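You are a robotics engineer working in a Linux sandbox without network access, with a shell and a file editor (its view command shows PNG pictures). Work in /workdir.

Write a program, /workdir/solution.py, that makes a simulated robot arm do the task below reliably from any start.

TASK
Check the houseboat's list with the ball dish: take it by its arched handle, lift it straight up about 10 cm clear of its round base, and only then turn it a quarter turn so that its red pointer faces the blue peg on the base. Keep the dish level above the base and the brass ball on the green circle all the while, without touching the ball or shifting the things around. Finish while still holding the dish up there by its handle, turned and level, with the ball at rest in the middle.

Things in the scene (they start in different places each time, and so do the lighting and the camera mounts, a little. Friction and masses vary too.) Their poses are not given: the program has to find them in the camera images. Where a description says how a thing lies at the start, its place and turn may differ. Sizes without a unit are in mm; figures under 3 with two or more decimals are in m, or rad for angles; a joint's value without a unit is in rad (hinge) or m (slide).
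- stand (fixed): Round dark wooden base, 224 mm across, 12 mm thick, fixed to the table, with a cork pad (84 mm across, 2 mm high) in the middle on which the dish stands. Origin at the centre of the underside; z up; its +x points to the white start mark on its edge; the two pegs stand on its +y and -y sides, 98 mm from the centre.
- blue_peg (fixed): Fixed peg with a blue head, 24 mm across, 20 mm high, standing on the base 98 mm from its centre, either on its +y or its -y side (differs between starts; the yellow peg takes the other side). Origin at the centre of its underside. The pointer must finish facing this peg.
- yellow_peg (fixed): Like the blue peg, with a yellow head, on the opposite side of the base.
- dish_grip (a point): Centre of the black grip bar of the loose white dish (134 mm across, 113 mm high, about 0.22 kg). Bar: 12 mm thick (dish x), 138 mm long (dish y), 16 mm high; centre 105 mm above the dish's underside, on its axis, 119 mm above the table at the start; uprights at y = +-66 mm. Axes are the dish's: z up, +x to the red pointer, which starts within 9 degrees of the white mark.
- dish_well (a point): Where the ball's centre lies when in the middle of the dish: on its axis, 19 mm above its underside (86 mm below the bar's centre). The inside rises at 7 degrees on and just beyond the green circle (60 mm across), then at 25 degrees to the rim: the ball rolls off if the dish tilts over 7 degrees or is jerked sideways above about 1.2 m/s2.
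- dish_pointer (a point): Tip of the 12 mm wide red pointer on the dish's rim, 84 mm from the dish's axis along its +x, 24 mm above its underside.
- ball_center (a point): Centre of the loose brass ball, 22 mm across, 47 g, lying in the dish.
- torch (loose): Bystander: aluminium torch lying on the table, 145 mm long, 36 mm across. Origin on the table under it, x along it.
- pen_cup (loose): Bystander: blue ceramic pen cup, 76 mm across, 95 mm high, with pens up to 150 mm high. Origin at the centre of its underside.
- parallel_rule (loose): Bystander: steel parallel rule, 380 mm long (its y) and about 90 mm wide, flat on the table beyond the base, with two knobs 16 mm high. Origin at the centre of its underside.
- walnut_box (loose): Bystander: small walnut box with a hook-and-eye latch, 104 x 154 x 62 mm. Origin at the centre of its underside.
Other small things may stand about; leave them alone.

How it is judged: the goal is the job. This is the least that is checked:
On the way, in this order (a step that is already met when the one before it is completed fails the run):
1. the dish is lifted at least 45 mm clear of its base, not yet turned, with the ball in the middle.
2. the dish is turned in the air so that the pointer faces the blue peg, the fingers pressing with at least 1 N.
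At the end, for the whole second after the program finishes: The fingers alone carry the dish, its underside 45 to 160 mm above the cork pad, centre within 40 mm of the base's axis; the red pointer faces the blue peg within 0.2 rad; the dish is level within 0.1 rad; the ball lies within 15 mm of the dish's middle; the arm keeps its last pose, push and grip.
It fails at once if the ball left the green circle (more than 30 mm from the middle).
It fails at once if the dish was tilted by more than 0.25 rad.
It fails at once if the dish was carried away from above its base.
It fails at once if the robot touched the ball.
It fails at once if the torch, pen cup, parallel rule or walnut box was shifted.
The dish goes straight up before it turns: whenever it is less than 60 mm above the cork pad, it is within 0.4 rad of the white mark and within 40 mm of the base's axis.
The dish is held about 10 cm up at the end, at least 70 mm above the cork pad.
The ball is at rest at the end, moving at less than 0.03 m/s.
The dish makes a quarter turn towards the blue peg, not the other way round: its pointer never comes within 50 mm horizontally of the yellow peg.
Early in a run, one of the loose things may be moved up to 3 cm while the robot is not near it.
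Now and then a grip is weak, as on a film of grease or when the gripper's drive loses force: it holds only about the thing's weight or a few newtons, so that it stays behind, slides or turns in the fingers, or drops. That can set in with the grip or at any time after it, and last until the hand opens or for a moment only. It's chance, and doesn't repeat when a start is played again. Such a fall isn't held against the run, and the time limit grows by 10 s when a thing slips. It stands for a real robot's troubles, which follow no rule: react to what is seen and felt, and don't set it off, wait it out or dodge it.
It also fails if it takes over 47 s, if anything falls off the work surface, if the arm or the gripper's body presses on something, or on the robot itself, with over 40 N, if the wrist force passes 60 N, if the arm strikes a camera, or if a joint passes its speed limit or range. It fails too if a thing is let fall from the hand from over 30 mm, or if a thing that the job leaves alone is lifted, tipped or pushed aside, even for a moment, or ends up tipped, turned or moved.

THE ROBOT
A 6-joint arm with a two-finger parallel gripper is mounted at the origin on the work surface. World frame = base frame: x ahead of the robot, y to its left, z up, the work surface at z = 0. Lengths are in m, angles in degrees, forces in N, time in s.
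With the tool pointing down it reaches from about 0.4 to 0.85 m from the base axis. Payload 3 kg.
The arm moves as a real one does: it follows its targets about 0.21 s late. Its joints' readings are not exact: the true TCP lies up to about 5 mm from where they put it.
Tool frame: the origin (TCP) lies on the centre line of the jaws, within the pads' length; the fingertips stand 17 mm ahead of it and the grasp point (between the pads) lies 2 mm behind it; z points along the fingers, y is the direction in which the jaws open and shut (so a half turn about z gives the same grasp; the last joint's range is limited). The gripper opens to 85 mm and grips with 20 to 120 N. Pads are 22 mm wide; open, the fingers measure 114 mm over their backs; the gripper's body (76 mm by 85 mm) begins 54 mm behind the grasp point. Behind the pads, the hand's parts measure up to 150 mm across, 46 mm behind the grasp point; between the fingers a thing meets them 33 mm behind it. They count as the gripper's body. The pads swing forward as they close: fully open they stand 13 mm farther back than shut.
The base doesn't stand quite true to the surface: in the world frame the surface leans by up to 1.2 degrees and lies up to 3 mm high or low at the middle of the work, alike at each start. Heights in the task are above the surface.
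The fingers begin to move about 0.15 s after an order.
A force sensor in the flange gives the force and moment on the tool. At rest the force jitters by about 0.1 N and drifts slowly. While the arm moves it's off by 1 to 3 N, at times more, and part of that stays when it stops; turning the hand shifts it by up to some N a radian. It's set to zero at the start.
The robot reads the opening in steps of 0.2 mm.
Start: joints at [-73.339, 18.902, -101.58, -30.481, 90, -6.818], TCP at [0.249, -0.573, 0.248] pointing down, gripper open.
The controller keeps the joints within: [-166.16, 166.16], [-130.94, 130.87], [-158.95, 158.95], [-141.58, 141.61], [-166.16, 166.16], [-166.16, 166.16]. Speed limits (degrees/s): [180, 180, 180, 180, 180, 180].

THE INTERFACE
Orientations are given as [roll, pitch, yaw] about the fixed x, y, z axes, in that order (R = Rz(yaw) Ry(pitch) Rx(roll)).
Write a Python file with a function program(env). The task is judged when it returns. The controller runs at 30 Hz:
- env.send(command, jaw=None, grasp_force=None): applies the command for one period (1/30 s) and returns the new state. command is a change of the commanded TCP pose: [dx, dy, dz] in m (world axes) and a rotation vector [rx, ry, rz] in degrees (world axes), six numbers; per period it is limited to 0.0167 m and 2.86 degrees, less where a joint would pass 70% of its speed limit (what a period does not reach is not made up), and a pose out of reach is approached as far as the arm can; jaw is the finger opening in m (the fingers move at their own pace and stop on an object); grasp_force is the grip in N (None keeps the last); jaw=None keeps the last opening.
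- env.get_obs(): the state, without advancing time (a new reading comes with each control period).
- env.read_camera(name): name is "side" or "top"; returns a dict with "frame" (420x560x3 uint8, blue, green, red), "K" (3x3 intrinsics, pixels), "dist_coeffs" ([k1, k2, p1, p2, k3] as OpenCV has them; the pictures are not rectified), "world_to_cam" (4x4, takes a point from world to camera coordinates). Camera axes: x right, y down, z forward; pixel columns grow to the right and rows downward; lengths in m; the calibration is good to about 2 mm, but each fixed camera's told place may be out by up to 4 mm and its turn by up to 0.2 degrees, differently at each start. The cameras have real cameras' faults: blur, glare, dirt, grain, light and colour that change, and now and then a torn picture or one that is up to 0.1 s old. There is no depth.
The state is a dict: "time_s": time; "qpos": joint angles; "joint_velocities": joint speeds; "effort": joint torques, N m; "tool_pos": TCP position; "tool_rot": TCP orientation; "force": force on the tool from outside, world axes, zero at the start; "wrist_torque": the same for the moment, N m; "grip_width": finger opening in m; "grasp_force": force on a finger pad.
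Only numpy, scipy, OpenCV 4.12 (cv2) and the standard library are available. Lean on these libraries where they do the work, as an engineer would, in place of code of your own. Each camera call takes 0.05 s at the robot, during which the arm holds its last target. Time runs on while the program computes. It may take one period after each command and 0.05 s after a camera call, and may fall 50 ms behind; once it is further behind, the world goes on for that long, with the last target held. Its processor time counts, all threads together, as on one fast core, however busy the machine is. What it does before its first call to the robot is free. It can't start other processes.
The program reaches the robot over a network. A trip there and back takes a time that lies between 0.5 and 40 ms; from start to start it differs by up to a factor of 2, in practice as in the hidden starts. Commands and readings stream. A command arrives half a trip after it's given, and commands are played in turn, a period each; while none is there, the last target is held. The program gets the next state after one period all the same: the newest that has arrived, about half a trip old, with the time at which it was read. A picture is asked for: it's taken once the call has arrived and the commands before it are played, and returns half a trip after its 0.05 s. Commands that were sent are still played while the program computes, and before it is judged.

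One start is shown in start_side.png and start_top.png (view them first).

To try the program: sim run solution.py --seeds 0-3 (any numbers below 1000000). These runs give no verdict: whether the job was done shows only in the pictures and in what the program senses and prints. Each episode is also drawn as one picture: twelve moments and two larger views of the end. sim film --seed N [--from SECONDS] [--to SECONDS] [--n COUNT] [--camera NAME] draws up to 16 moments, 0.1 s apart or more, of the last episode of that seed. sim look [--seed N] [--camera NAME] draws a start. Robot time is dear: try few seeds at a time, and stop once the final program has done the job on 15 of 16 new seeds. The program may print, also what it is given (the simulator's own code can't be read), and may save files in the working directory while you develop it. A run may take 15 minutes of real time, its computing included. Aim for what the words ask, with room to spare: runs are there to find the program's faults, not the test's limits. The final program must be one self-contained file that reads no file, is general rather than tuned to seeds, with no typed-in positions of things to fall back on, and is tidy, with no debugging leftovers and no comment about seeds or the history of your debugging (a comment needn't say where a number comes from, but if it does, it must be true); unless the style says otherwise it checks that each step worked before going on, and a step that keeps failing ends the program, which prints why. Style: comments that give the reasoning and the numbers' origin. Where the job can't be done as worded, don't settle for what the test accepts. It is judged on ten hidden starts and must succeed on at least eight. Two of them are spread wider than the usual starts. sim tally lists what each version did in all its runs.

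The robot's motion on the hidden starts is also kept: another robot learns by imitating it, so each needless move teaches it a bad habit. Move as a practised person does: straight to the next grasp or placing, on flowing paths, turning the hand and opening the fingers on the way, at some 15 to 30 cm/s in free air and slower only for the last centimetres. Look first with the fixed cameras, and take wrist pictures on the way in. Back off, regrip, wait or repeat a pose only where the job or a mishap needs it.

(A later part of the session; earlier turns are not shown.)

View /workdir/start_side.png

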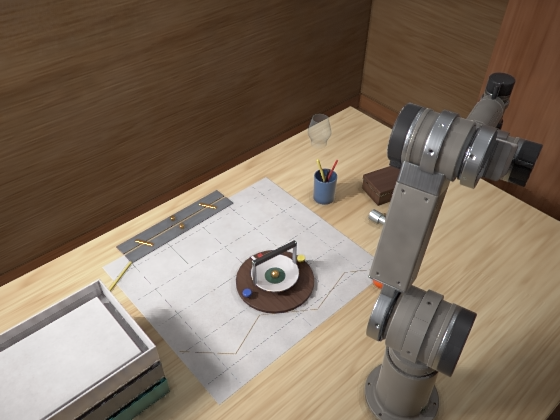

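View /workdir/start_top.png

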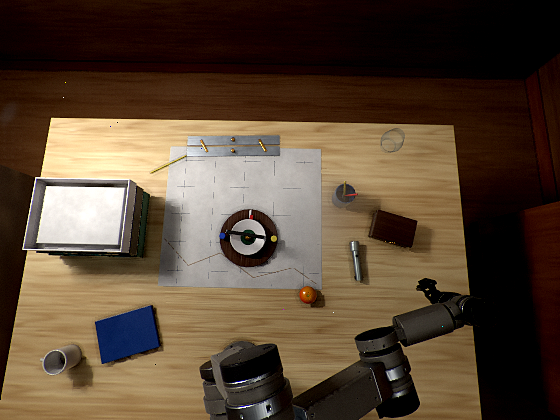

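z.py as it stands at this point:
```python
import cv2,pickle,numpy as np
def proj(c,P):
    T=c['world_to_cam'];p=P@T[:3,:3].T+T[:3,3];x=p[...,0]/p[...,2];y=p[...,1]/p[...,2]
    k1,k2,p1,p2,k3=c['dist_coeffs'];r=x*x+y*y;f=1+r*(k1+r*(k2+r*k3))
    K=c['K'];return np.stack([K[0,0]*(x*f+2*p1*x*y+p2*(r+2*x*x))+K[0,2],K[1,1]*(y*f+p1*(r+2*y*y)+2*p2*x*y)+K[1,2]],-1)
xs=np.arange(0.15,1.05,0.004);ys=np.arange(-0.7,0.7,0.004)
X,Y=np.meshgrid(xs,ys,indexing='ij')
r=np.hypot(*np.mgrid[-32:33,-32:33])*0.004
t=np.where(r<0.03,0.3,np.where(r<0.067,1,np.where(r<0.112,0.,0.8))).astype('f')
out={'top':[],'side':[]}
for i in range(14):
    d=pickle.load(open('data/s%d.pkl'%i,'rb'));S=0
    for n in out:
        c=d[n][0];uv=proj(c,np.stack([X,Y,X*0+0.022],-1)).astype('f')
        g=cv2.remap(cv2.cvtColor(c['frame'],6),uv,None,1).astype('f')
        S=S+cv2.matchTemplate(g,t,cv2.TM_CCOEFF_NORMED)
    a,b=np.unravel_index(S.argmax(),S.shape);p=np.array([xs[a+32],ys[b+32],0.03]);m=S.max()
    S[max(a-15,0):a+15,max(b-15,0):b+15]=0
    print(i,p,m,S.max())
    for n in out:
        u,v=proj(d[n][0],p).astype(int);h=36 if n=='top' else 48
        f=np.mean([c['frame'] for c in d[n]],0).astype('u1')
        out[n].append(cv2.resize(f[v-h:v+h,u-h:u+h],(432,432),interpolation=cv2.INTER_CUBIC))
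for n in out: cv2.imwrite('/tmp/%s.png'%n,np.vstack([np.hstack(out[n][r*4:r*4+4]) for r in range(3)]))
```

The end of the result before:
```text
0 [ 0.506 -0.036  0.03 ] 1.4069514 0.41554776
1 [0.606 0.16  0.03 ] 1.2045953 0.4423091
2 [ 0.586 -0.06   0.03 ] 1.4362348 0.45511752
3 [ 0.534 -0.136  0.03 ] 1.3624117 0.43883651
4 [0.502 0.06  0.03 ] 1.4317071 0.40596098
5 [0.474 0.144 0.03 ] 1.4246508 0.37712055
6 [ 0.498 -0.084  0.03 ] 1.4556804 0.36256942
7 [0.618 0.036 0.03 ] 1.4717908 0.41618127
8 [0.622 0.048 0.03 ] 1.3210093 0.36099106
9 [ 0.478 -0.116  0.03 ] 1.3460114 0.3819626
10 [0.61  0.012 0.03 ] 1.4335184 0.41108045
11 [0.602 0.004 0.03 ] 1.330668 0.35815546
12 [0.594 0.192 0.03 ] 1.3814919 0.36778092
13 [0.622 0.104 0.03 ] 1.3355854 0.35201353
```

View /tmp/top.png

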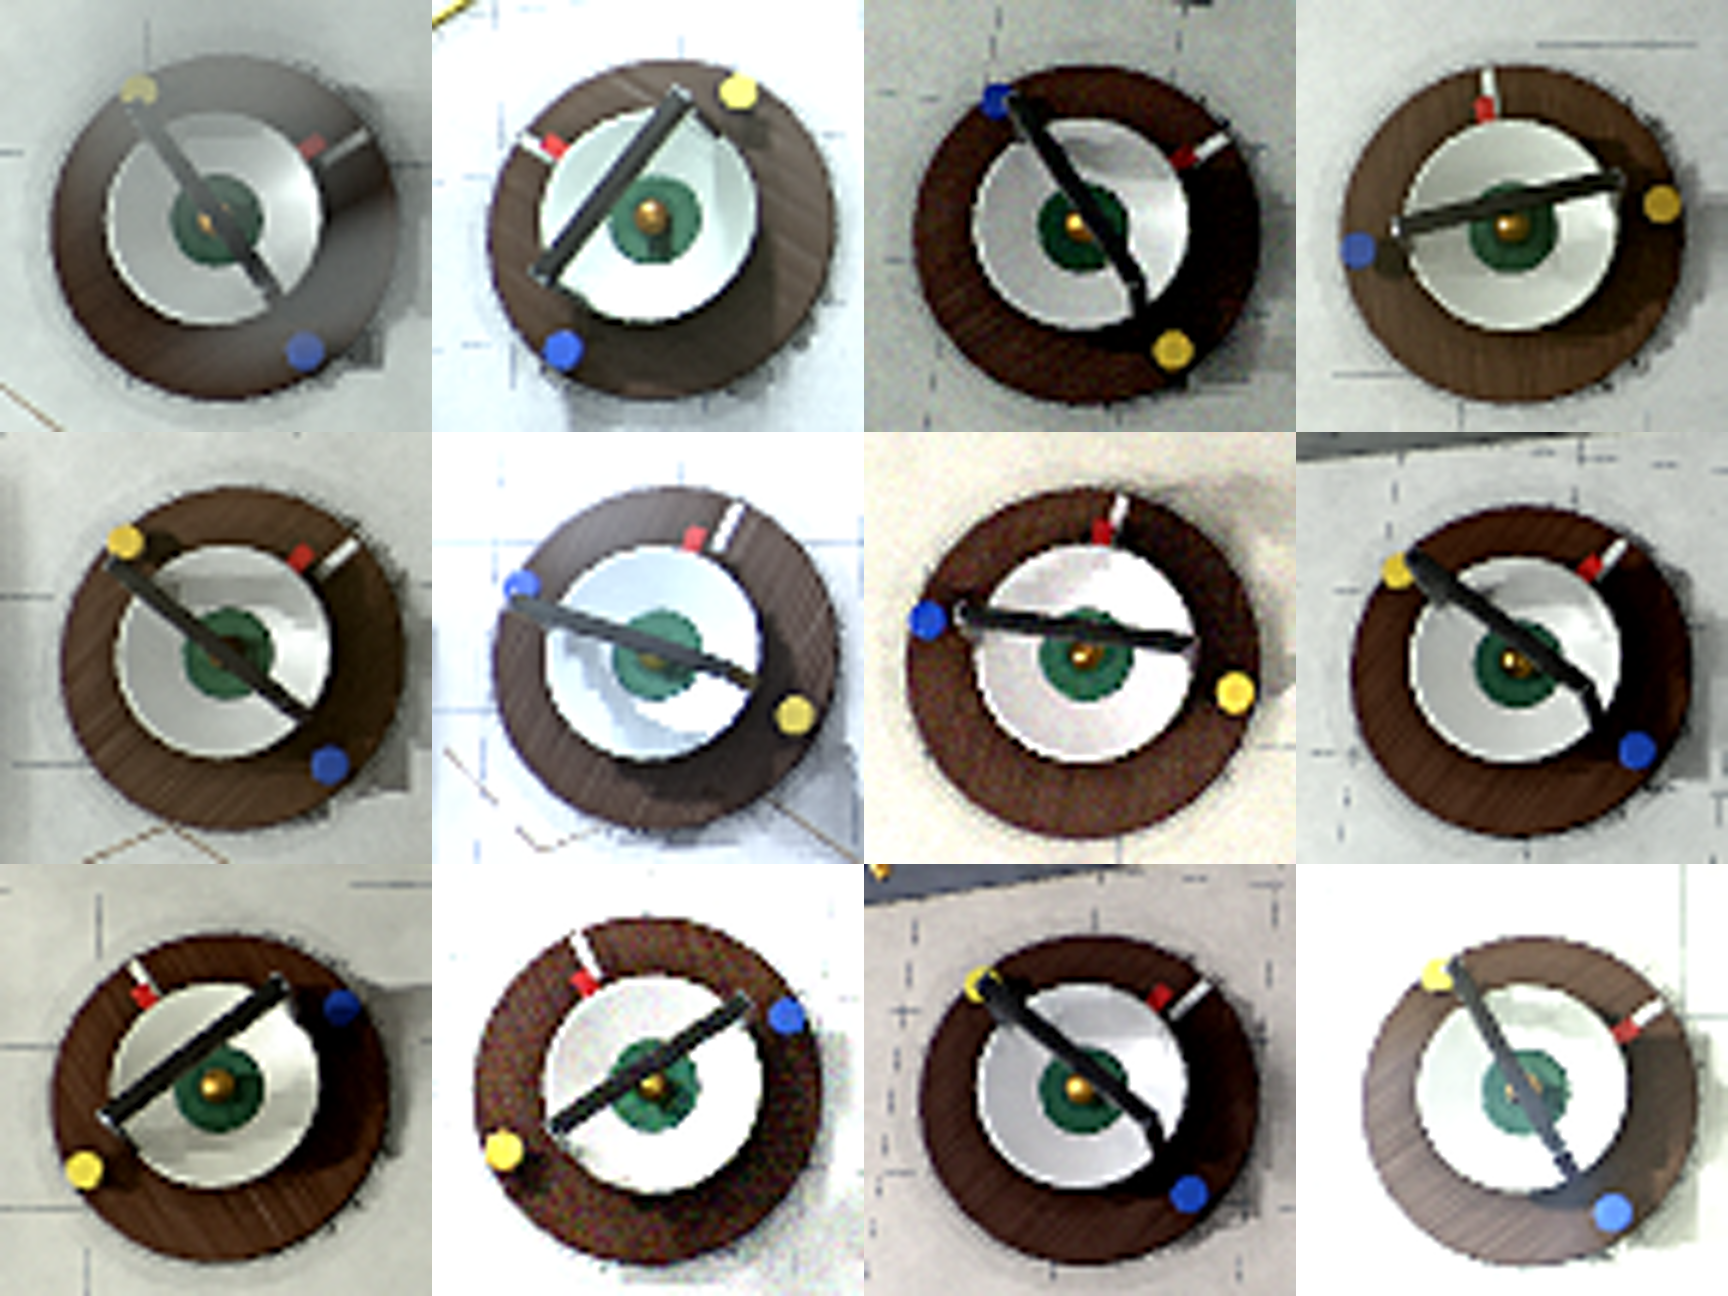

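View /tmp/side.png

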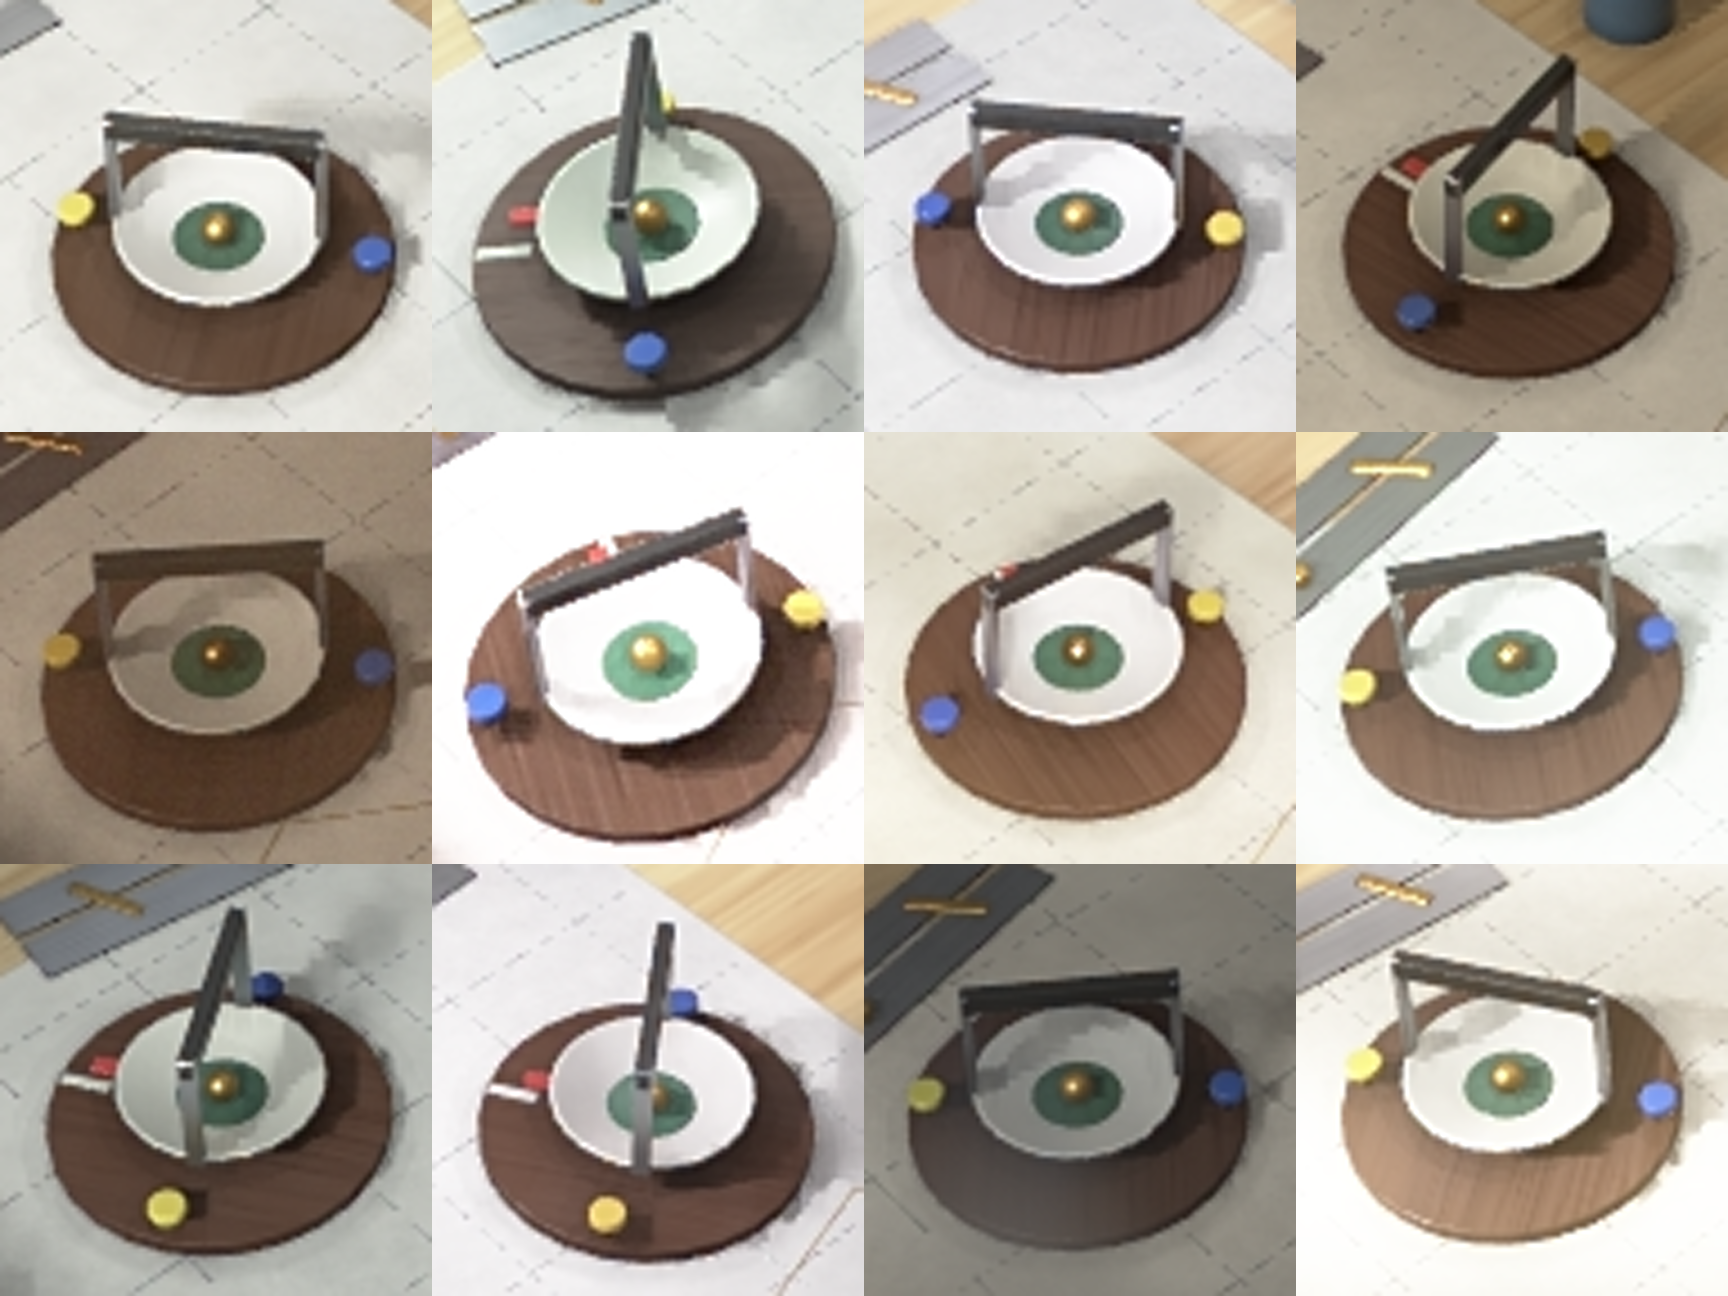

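```bash
cd /workdir; cat > vision.py <<'E'
"""Lift the ball dish by its handle and turn it a quarter turn, pointer to the blue peg.

A simple model of base and dish is fitted to the two fixed cameras' pictures. The hand goes to the bar in
one curve, centres itself on it by touch, lifts, and turns. The side camera, which the arm does not
hide, checks the dish on the way in, after the lift and after the turn.

Lengths are in m, angles in rad, forces in N, unless a name or a comment says otherwise.
"""
import cv2
import numpy as np
from scipy.spatial.transform import Rotation

cv2.setNumThreads(1)        # all threads' processor time counts, so more of them gain nothing

# ---- Sizes from the task description ----
BASE_RADIUS, BASE_TOP, PAD_TOP = 0.112, 0.012, 0.014
PEG_DISTANCE, PEG_RADIUS, PEG_TOP = 0.098, 0.012, 0.032
RIM_RADIUS, GREEN_RADIUS, BALL_RADIUS = 0.067, 0.030, 0.011
BAR_THICKNESS = 0.012
BAR_HEIGHT = 0.105          # the bar's centre above the dish's underside
BALL_HEIGHT, POINTER_HEIGHT = 0.019, 0.024
# The floor's middle is 8 mm up (ball centre less radius); the 7 and 25 degree slopes give these two.
GREEN_HEIGHT, RIM_HEIGHT = 0.0117, 0.027


class Failure(Exception):
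    """A step has failed for good; the message says why."""


def wrap(angle):
    return (angle + np.pi) % (2 * np.pi) - np.pi


def heading(angle):
    """Horizontal unit vector(s) at the given angle(s) from +x."""
    return np.stack([np.cos(angle), np.sin(angle), np.zeros_like(angle)], axis=-1)


# ======================================== The model ========================================

def disc(radius, *heights, x=0.0, y=0.0):
    """Corners of a horizontal disc, or of an upright cylinder if two heights are given."""
    ring = radius * heading(np.linspace(0, 2 * np.pi, 40 if radius > 0.02 else 14, endpoint=False))
    return np.vstack([ring + [x, y, z] for z in heights])


def box(xs, ys, zs):
    return np.array([[x, y, z] for x in xs for y in ys for z in zs])


# Convex parts as (material, corners), listed from the lowest up: the cameras look from above, so
# painting them in this order gets the occlusions right. Sizes the task omits are read off pictures.
TABLE, WOOD, MARK, BLUE, YELLOW, RED, WHITE, GREEN, BRASS, STEEL, BLACK = range(11)
BASE_PARTS = [(WOOD, disc(BASE_RADIUS, 0.0, BASE_TOP)),
              (MARK, box((0.074, 0.110), (-0.004, 0.004), (BASE_TOP,))),
              (BLUE, disc(PEG_RADIUS, PEG_TOP - 0.006, PEG_TOP, x=0.0, y=PEG_DISTANCE)),
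              (YELLOW, disc(PEG_RADIUS, PEG_TOP - 0.006, PEG_TOP, x=0.0, y=-PEG_DISTANCE))]
BALL_PART = (BRASS, np.vstack([disc(BALL_RADIUS * np.cos(a), BALL_HEIGHT + BALL_RADIUS * np.sin(a))
                               for a in np.linspace(-1.2, 1.2, 5)]))
DISH_PARTS = [(RED, box((0.060, 0.084), (-0.006, 0.006), (POINTER_HEIGHT - 0.002, POINTER_HEIGHT + 0.002))),
              (WHITE, disc(RIM_RADIUS, RIM_HEIGHT - 0.002, RIM_HEIGHT)),
              (GREEN, disc(GREEN_RADIUS, GREEN_HEIGHT)),
              BALL_PART,
              (STEEL, box((-0.005, 0.005), (0.064, 0.068), (RIM_HEIGHT, BAR_HEIGHT))),
              (STEEL, box((-0.005, 0.005), (-0.068, -0.064), (RIM_HEIGHT, BAR_HEIGHT))),
              (BLACK, box((-0.006, 0.006), (-0.069, 0.069), (BAR_HEIGHT - 0.008, BAR_HEIGHT + 0.008)))]

# A scene is a vector: the base's centre and heading; the centre of the dish's bar, the dish's heading
# and its swing about the jaws' axis (the way it can tilt between flat pads); the ball's offset from
# the dish's middle; and +1 or -1 for the blue peg on the base's +y or -y side.
BASE_X, BASE_Y, BASE_YAW, BAR_X, BAR_Y, BAR_Z, DISH_YAW, SWING, BALL_X, BALL_Y, BLUE_SIDE = range(11)
BASE_XY, BAR_XY, BAR, BALL_XY = [BASE_X, BASE_Y], [BAR_X, BAR_Y], [BAR_X, BAR_Y, BAR_Z], [BALL_X, BALL_Y]
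# Steps for numerical derivatives; each moves the outlines by about 1 mm, a third of a pixel.
STEPS = np.array([0.001, 0.001, 0.012, 0.001, 0.001, 0.001, 0.015, 0.012, 0.001, 0.001])
RESTING_BAR_Z = PAD_TOP + BAR_HEIGHT


def turn_z(angle):
    return cv2.Rodrigues(np.array([0.0, 0.0, angle]))[0]


def scene_parts(scene):
    """The model's parts with their corners in world coordinates."""
    base_turn = turn_z(scene[BASE_YAW]) * [1.0, scene[BLUE_SIDE], 1.0]
    parts = [(material, corners @ base_turn.T + [*scene[BASE_XY], 0.0]) for material, corners in BASE_PARTS]
    dish_turn = turn_z(scene[DISH_YAW]) @ cv2.Rodrigues(np.array([scene[SWING], 0.0, 0.0]))[0]
    for material, corners in DISH_PARTS:
        corners = (corners - [0.0, 0.0, BAR_HEIGHT]) @ dish_turn.T + scene[BAR]
        parts.append((material, corners + [*scene[BALL_XY], 0.0] if material == BRASS else corners))
    return parts


# ======================================== Seeing ========================================

class Picture:
    """A camera frame with its calibration."""

    def __init__(self, shot):
        self.frame = shot["frame"].astype(np.float32)
        self.K, self.distortion = np.array(shot["K"], float), np.array(shot["dist_coeffs"], float)
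        pose = np.array(shot["world_to_cam"], float)
        self.rvec, self.tvec = cv2.Rodrigues(pose[:3, :3])[0], pose[:3, 3].copy()
        self.origin = -pose[:3, :3].T @ self.tvec

    def project(self, points):
        pixels = cv2.projectPoints(points.reshape(-1, 3), self.rvec, self.tvec, self.K, self.distortion)[0]
        return pixels.reshape(*points.shape[:-1], 2).astype(np.float32)

    def colours_at(self, grid):
        """The colours seen at a 2-D grid of world points."""
        return cv2.remap(self.frame, self.project(grid), None, cv2.INTER_LINEAR)


def find_base(pictures):
    """Rough centre of the base: search plan views of the arm's reach for its concentric rings."""
    cell, coarse, half = 0.004, 8, 32
    xs, ys = np.arange(0.15, 1.05, cell * coarse), np.arange(-0.7, 0.7, cell * coarse)
    height = (BASE_TOP + PAD_TOP + RIM_HEIGHT) / 2 - 0.004      # most of the outline is low down
    grid = np.stack(np.meshgrid(xs, ys, [height], indexing="ij"), axis=-1)[:, :, 0]
    radius = np.hypot(*np.mgrid[-half:half + 1, -half:half + 1]) * cell
    rings = np.select([radius < GREEN_RADIUS, radius < RIM_RADIUS, radius < BASE_RADIUS], [0.3, 1.0, 0.0], 0.8)
    score = 0.0
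    for picture in pictures:
        # The projection is smooth, so it is worked out on a coarse grid and interpolated.
        pixels = cv2.resize(picture.project(grid), None, fx=coarse, fy=coarse)
        plan = cv2.remap(picture.frame.mean(axis=2), pixels, None, cv2.INTER_LINEAR)
        score = score + cv2.matchTemplate(plan, rings.astype(np.float32), cv2.TM_CCOEFF_NORMED) / len(pictures)
    index = np.array(np.unravel_index(score.argmax(), score.shape))
    return np.array([xs[0], ys[0]]) + (index + half - (coarse - 1) / 2) * cell, float(score.max())


def rough_scene(pictures):
    """A first guess at the scene from the rings and the colours around them, or None."""
    centre, score = find_base(pictures)
    if score < 0.4:         # in sample pictures the base scored 0.6 or more, anything else under 0.25
        return None
    angles = np.radians(np.arange(0, 360, 2))

    def tint(radius, height, weights):
        """How much a hue stands out around a circle; division by brightness discounts the light."""
        radii = radius + np.array([-0.004, 0.0, 0.004])
        grid = radii[:, None, None] * heading(angles) + [*centre, height]
        total = 0.0
        for picture in pictures:
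            colours = picture.colours_at(grid)
            value = (colours @ weights / (colours.sum(axis=2) + 60.0)).mean(axis=0)
            total = total + np.maximum(value - np.median(value), 0.0)
        return np.convolve(np.r_[total[-2:], total, total[:2]], np.ones(5) / 5, "valid")

    blue = tint(PEG_DISTANCE, PEG_TOP, [1.0, 0.0, -1.0])
    yellow = tint(PEG_DISTANCE, PEG_TOP, [-1.0, 1.0, 0.0])
    red = tint(0.076, PAD_TOP + POINTER_HEIGHT, [0.0, -1.0, 1.0])
    peg = int(np.argmax(blue + np.roll(yellow, 90)))
    # The pointer starts a quarter turn from the pegs, give or take 9 degrees; 16 allows for a rough centre.
    off_peg = wrap(angles[peg] - angles)
    pointer = int(np.argmax(red * (np.abs(np.abs(off_peg) - np.pi / 2) < np.radians(16))))
    side = np.sign(off_peg[pointer])
    if min(blue[peg], red[pointer]) < 0.05:
        return None
    return np.array([*centre, wrap(angles[peg] - side * np.pi / 2), *centre, RESTING_BAR_Z,
                     wrap(angles[pointer]), 0.0, 0.0, 0.0, side])


def band_pass(image):
    """Keep the outlines; drop grain, and the slow changes that glare and soft shadows make."""
    return cv2.GaussianBlur(image, None, 0.7) - cv2.GaussianBlur(image, None, 2.5)


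class Fit:
    """Matches the painted model to the part of a picture around the dish."""

    FINE = 4                # painted at four times the resolution, for outlines to a fraction of a pixel
    MARGIN = 14             # pixels, about 4 cm: room for a dish that has been moved

    def __init__(self, picture, scene, hand_parts=()):
        self.picture, self.scene = picture, scene.copy()
        pixels = picture.project(np.vstack([corners for _, corners in scene_parts(scene)]))
        self.corner = np.maximum(pixels.min(axis=0).astype(int) - self.MARGIN, 0)
        end = pixels.max(axis=0).astype(int) + self.MARGIN
        self.patch = picture.frame[self.corner[1]:end[1], self.corner[0]:end[0]]
        self.seen = band_pass(self.patch)
        self.clear = self.paint([(1, corners) for corners in hand_parts], 1) == 0
        self.palette = None

    def paint(self, parts, fine):
        """A map of the materials that the camera sees."""
        materials = np.zeros((self.patch.shape[0] * fine, self.patch.shape[1] * fine), np.uint8)
        for material, corners in parts:
            pixels = (self.picture.project(corners) - self.corner + 0.5) * fine - 0.5
            outline = cv2.convexHull(np.round(pixels * 16).astype(np.int32))
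            cv2.fillConvexPoly(materials, outline, material, shift=4)
        return materials

    def learn_colours(self):
        """Take each material's colour from the picture itself, since the light differs every time."""
        middle = self.FINE // 2
        materials = self.paint(scene_parts(self.scene), self.FINE)[middle::self.FINE, middle::self.FINE]
        self.palette = np.zeros((256, 1, 3), np.uint8)
        for material in range(BLACK + 1):
            pixels = self.patch[(materials == material) & self.clear]
            self.palette[material] = np.median(pixels if len(pixels) else self.patch[self.clear], axis=0)
        return materials

    def render(self, scene):
        materials = self.paint(scene_parts(scene), self.FINE)
        colours = cv2.LUT(cv2.merge([materials] * 3), self.palette)
        small = cv2.resize(colours, self.patch.shape[1::-1], interpolation=cv2.INTER_AREA)
        return band_pass(small.astype(np.float32))

    def refine(self, free, rounds=5):
        """Robust Gauss-Newton on the free entries of the scene.

        A generator: it pauses after each piece of work, so that it can run between motion commands.
        """
        for _ in range(rounds):
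            self.learn_colours()
            model = self.render(self.scene)
            error = (self.seen - model)[self.clear]
            slopes = []
            for entry in free:
                yield
                nudged = self.scene.copy()
                nudged[entry] += STEPS[entry]
                slopes.append((self.render(nudged) - model)[self.clear].ravel())
            slopes = np.array(slopes)
            # Cauchy weights: hard shadows and highlights are not in the model and must not pull at it.
            scale = 0.25 * np.abs(model).max()
            weights = np.repeat(1.0 / (1.0 + (error ** 2).mean(axis=1) / scale ** 2), 3)
            normal = (slopes * weights) @ slopes.T
            damping = 1e-3 * np.trace(normal) / len(free) + 1e-6
            step = np.linalg.solve(normal + damping * np.eye(len(free)), slopes @ (weights * error.ravel()))
            self.scene[free] += np.clip(step, -4, 4) * STEPS[free]
            if np.abs(step).max() < 0.15:
                break

    def quality(self):
        """Correlation of model and picture over the dish: 1 is a perfect match."""
        dish = cv2.dilate((self.learn_colours() >= RED).astype(np.uint8), np.ones((5, 5))) > 0
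        dish &= self.clear
        return float(np.corrcoef(self.seen[dish].ravel(), self.render(self.scene)[dish].ravel())[0, 1])


def finish(work):
    """Run a generator to its end and return its result."""
    try:
        while True:
            next(work)
    except StopIteration as end:
        return end.value
E
cat > tv.py <<'E'
import pickle,time,sys
from vision import *
np.set_printoptions(precision=1,suppress=True,linewidth=200)
ims={'top':[],'side':[]}
for i in range(14):
  d=pickle.load(open('data/s%d.pkl'%i,'rb'))
  for k in range(3):
    t=time.process_time()
    P=[Picture(d[n][k]) for n in ims]
    s=rough_scene(P);t1=time.process_time()
    sc=np.array([1e3,1e3,57.3,1e3,1e3,1e3,57.3,57.3,1e3,1e3,1])
    if k==0:print(i,'rough',s*sc,find_base(P)[1],t1-t)
    o=[]
    for n,p in zip(ims,P):
        t=time.process_time()
        f=Fit(p,s);finish(f.refine([0,1,2,3,4,6],8));o+=[n,(f.scene*sc)[[0,1,2,3,4,6]],'%.2f %.2f'%(f.quality(),time.process_time()-t)]
        if k==0:
            im=cv2.resize(f.patch,None,fx=4,fy=4,interpolation=2).clip(0,255).astype('u1');m=f.paint(scene_parts(f.scene),4)
            im[(m!=np.roll(m,1,0))|(m!=np.roll(m,1,1))]=(255,0,255);ims[n].append(cv2.resize(im[40:-40,40:-40],(420,420)))
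    print('   ',*o)
cv2.imwrite('/tmp/a.png',np.vstack([np.hstack(ims[n][r*4:r*4+4]) for n in ims for r in range(2)]))
E
OMP_NUM_THREADS=1 OPENBLAS_NUM_THREADS=1 python3 tv.py
```

View /tmp/a.png

```text
0 rough [504. -34. -56. 504. -34. 119. -50.   0.   0.   0.  -1.] 0.7065479159355164 0.018237961000000025
    top [505.8 -38.1 -54.9 505.5 -33.  -51.6] 0.86 0.07 side [499.7 -33.2 -54.2 498.  -27.1 -48.8] 0.87 0.10
    top [505.7 -38.3 -54.9 505.5 -33.  -51.6] 0.86 0.11 side [499.8 -33.1 -54.1 498.  -27.1 -48.5] 0.87 0.12
    top [505.8 -38.2 -54.8 505.5 -32.9 -51.6] 0.86 0.10 side [499.8 -33.2 -54.2 498.  -27.  -48.2] 0.87 0.14
1 rough [604. 158.  50. 604. 158. 119.  48.   0.   0.   0.   1.] 0.6001052856445312 0.019160491999999918
    top [606.  159.7  51.1 608.2 160.8  47.7] 0.92 0.08 side [603.4 160.7  50.7 605.6 160.2  48.2] 0.89 0.13
    top [606.3 159.9  51.3 608.2 160.8  47.8] 0.92 0.13 side [603.5 160.6  50.9 605.5 160.2  48.2] 0.89 0.13
    top [606.3 159.8  51.3 608.3 160.7  47.6] 0.93 0.13 side [603.4 160.6  50.7 605.6 160.3  48.2] 0.89 0.13
2 rough [588. -62. -46. 588. -62. 119. -48.   0.   0.   0.   1.] 0.7240457534790039 0.018078333000000057
    top [586.8 -61.4 -46.4 585.  -58.8 -48.8] 0.93 0.08 side [589.4 -60.7 -46.8 587.3 -57.6 -48.7] 0.90 0.10
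    top [586.6 -61.5 -46.4 585.  -58.9 -48.7] 0.93 0.10 side [589.5 -60.5 -46.8 587.4 -57.4 -48.7] 0.90 0.15
    top [586.7 -61.5 -46.4 585.  -58.9 -48.6] 0.93 0.07 side [589.5 -60.5 -46.8 587.4 -57.4 -48.6] 0.90 0.13
3 rough [ 532. -134.   10.  532. -134.  119.   14.    0.    0.    0.    1.] 0.6835861802101135 0.017057335000000062
    top [ 532.1 -134.3   10.1  532.2 -133.6   13.8] 0.92 0.04 side [ 534.5 -130.9    9.9  534.5 -129.2   13.9] 0.91 0.15
    top [ 532.1 -134.3   10.1  532.2 -133.6   13.8] 0.92 0.03 side [ 534.5 -130.9    9.8  534.7 -129.2   14. ] 0.91 0.15
    top [ 532.1 -134.5   10.3  532.2 -133.6   13.8] 0.92 0.06 side [ 534.5 -131.     9.9  534.5 -129.3   13.8] 0.91 0.15
4 rough [504.  58. -48. 504.  58. 119. -40.   0.   0.   0.  -1.] 0.7188078165054321 0.018055793999999903
    top [503.6  57.3 -47.1 503.2  59.1 -40. ] 0.91 0.08 side [500.2  62.  -47.3 498.6  64.1 -39.4] 0.87 0.16
    top [503.7  57.3 -47.  503.1  59.1 -40. ] 0.91 0.06 side [500.2  62.1 -47.1 498.6  64.2 -38.2] 0.86 0.16
    top [503.7  57.3 -47.1 503.1  59.  -40. ] 0.91 0.08 side [500.2  62.1 -47.2 498.6  64.1 -38.9] 0.87 0.16
5 rough [472. 142. -24. 472. 142. 119. -16.   0.   0.   0.   1.] 0.7137107253074646 0.01781386400000029
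    top [473.4 140.7 -23.4 472.3 142.5 -17.6] 0.91 0.08 side [472.9 145.3 -23.4 472.1 148.  -19.2] 0.85 0.16
    top [473.4 140.7 -23.5 472.3 142.5 -17.7] 0.91 0.05 side [472.9 145.3 -23.4 472.1 148.  -19.2] 0.85 0.10
    top [473.4 140.7 -23.4 472.3 142.5 -17.6] 0.91 0.05 side [472.9 145.3 -23.4 472.1 148.  -18.9] 0.85 0.10
6 rough [500. -82. -12. 500. -82. 119.  -8.   0.   0.   0.   1.] 0.7320600748062134 0.012801996000000315
    top [495.9 -80.2 -13.8 496.3 -82.4  -8.4] 0.93 0.08 side [497.4 -77.  -13.5 498.  -79.1  -8.3] 0.90 0.09
    top [496.  -80.3 -13.9 496.3 -82.4  -8.3] 0.93 0.07 side [497.5 -77.  -13.4 497.8 -78.9  -8.3] 0.90 0.09
    top [496.1 -80.4 -13.7 496.3 -82.3  -8.2] 0.93 0.06 side [497.4 -77.  -13.6 497.9 -78.9  -8.1] 0.89 0.07
7 rough [616.  38. -30. 616.  38. 119. -32.   0.   0.   0.  -1.] 0.7421619892120361 0.01335737999999953
    top [615.6  35.5 -30.8 613.1  36.5 -31.3] 0.93 0.07 side [617.6  41.9 -30.5 613.9  43.7 -32. ] 0.89 0.09
    top [615.6  35.4 -30.8 613.   36.5 -31.2] 0.93 0.07 side [617.6  41.8 -30.2 613.9  43.6 -32. ] 0.89 0.08
    top [615.7  35.7 -30.9 613.2  36.6 -31.4] 0.93 0.05 side [617.6  41.9 -30.2 614.   43.7 -31.8] 0.89 0.09
8 rough [620.  50.  34. 620.  50. 119.  40.   0.   0.   0.  -1.] 0.6614387035369873 0.014586101000000795
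    top [621.2  50.4  33.4 621.   49.9  38.3] 0.92 0.04 side [619.6  50.8  33.5 618.9  49.8  38.7] 0.91 0.05
    top [621.4  50.4  33.6 621.1  49.9  38.2] 0.92 0.05 side [619.6  50.9  33.4 619.   49.8  38.7] 0.91 0.05
    top [621.3  50.4  33.6 621.   49.9  38.3] 0.93 0.04 side [619.6  50.9  33.5 619.   49.8  38.7] 0.91 0.05
9 rough [ 480. -114.   32.  480. -114.  119.   42.    0.    0.    0.   -1.] 0.6773092746734619 0.012753259000000128
    top [ 479.5 -113.5   32.   479.9 -116.    40.4] 0.94 0.04 side [ 473.6 -104.5   33.3  470.  -105.1   40.5] 0.94 0.10
    top [ 479.6 -113.5   32.   479.9 -115.9   40.6] 0.94 0.03 side [ 473.8 -104.6   33.5  470.  -105.1   40.4] 0.94 0.10
    top [ 479.7 -113.4   32.   479.9 -116.1   40.5] 0.94 0.06 side [ 473.8 -104.6   32.8  470.  -105.2   40.6] 0.94 0.10
10 rough [608.  10. -40. 608.  10. 119. -34.   0.   0.   0.  -1.] 0.7163429260253906 0.013764589999999188
    top [607.1   9.5 -39.8 606.1  11.9 -34.5] 0.94 0.04 side [611.1  16.5 -39.2 609.6  19.  -34.6] 0.88 0.10
    top [607.    9.5 -39.8 606.   11.8 -34.5] 0.94 0.04 side [611.1  16.4 -39.2 609.4  19.1 -34.3] 0.87 0.10
    top [607.1   9.5 -39.8 606.1  11.9 -34.5] 0.94 0.04 side [611.1  16.5 -39.2 609.5  19.  -34.5] 0.87 0.10
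11 rough [600.   2. -52. 600.   2. 119. -62.   0.   0.   0.  -1.] 0.6725977659225464 0.014099110000000081
    top [597.4  -0.6 -53.6 598.2   1.5 -60.3] 0.93 0.06 side [607.7   3.4 -53.7 607.6   5.9 -58.6] 0.87 0.10
    top [597.3  -0.7 -53.5 598.3   1.5 -60.5] 0.93 0.06 side [607.8   3.2 -53.5 607.6   5.7 -59.7] 0.86 0.10
    top [597.3  -0.7 -53.6 598.3   1.5 -60.4] 0.93 0.07 side [607.8   3.2 -53.4 607.5   5.7 -59.4] 0.86 0.10
12 rough [596. 190. -38. 596. 190. 119. -38.   0.   0.   0.  -1.] 0.6845399737358093 0.013395651999999814
    top [594.5 191.5 -35.7 593.7 191.1 -37.9] 0.92 0.06 side [595.2 193.4 -36.6 594.4 192.7 -37.2] 0.85 0.10
    top [594.5 191.6 -35.7 593.6 191.  -37.9] 0.92 0.06 side [595.2 193.6 -36.1 594.4 192.6 -37.9] 0.85 0.10
    top [594.4 191.5 -35.7 593.6 191.  -38. ] 0.92 0.06 side [595.2 193.5 -36.3 594.4 192.7 -37.7] 0.85 0.10
13 rough [620. 102. -26. 620. 102. 119. -18.   0.   0.   0.   1.] 0.6715320348739624 0.013005242000000194
    top [623.3 106.2 -26.4 624.2 104.7 -21.4] 0.89 0.06 side [612.4 106.  -26.8 612.5 104.7 -18. ] 0.87 0.10
    top [623.4 106.2 -26.4 624.2 104.8 -21.3] 0.89 0.08 side [612.5 106.1 -26.4 612.6 104.7 -18.4] 0.87 0.10
    top [623.4 106.4 -26.4 624.2 104.7 -21.5] 0.89 0.08 side [612.4 106.1 -26.9 612.6 104.7 -18.4] 0.87 0.10
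```

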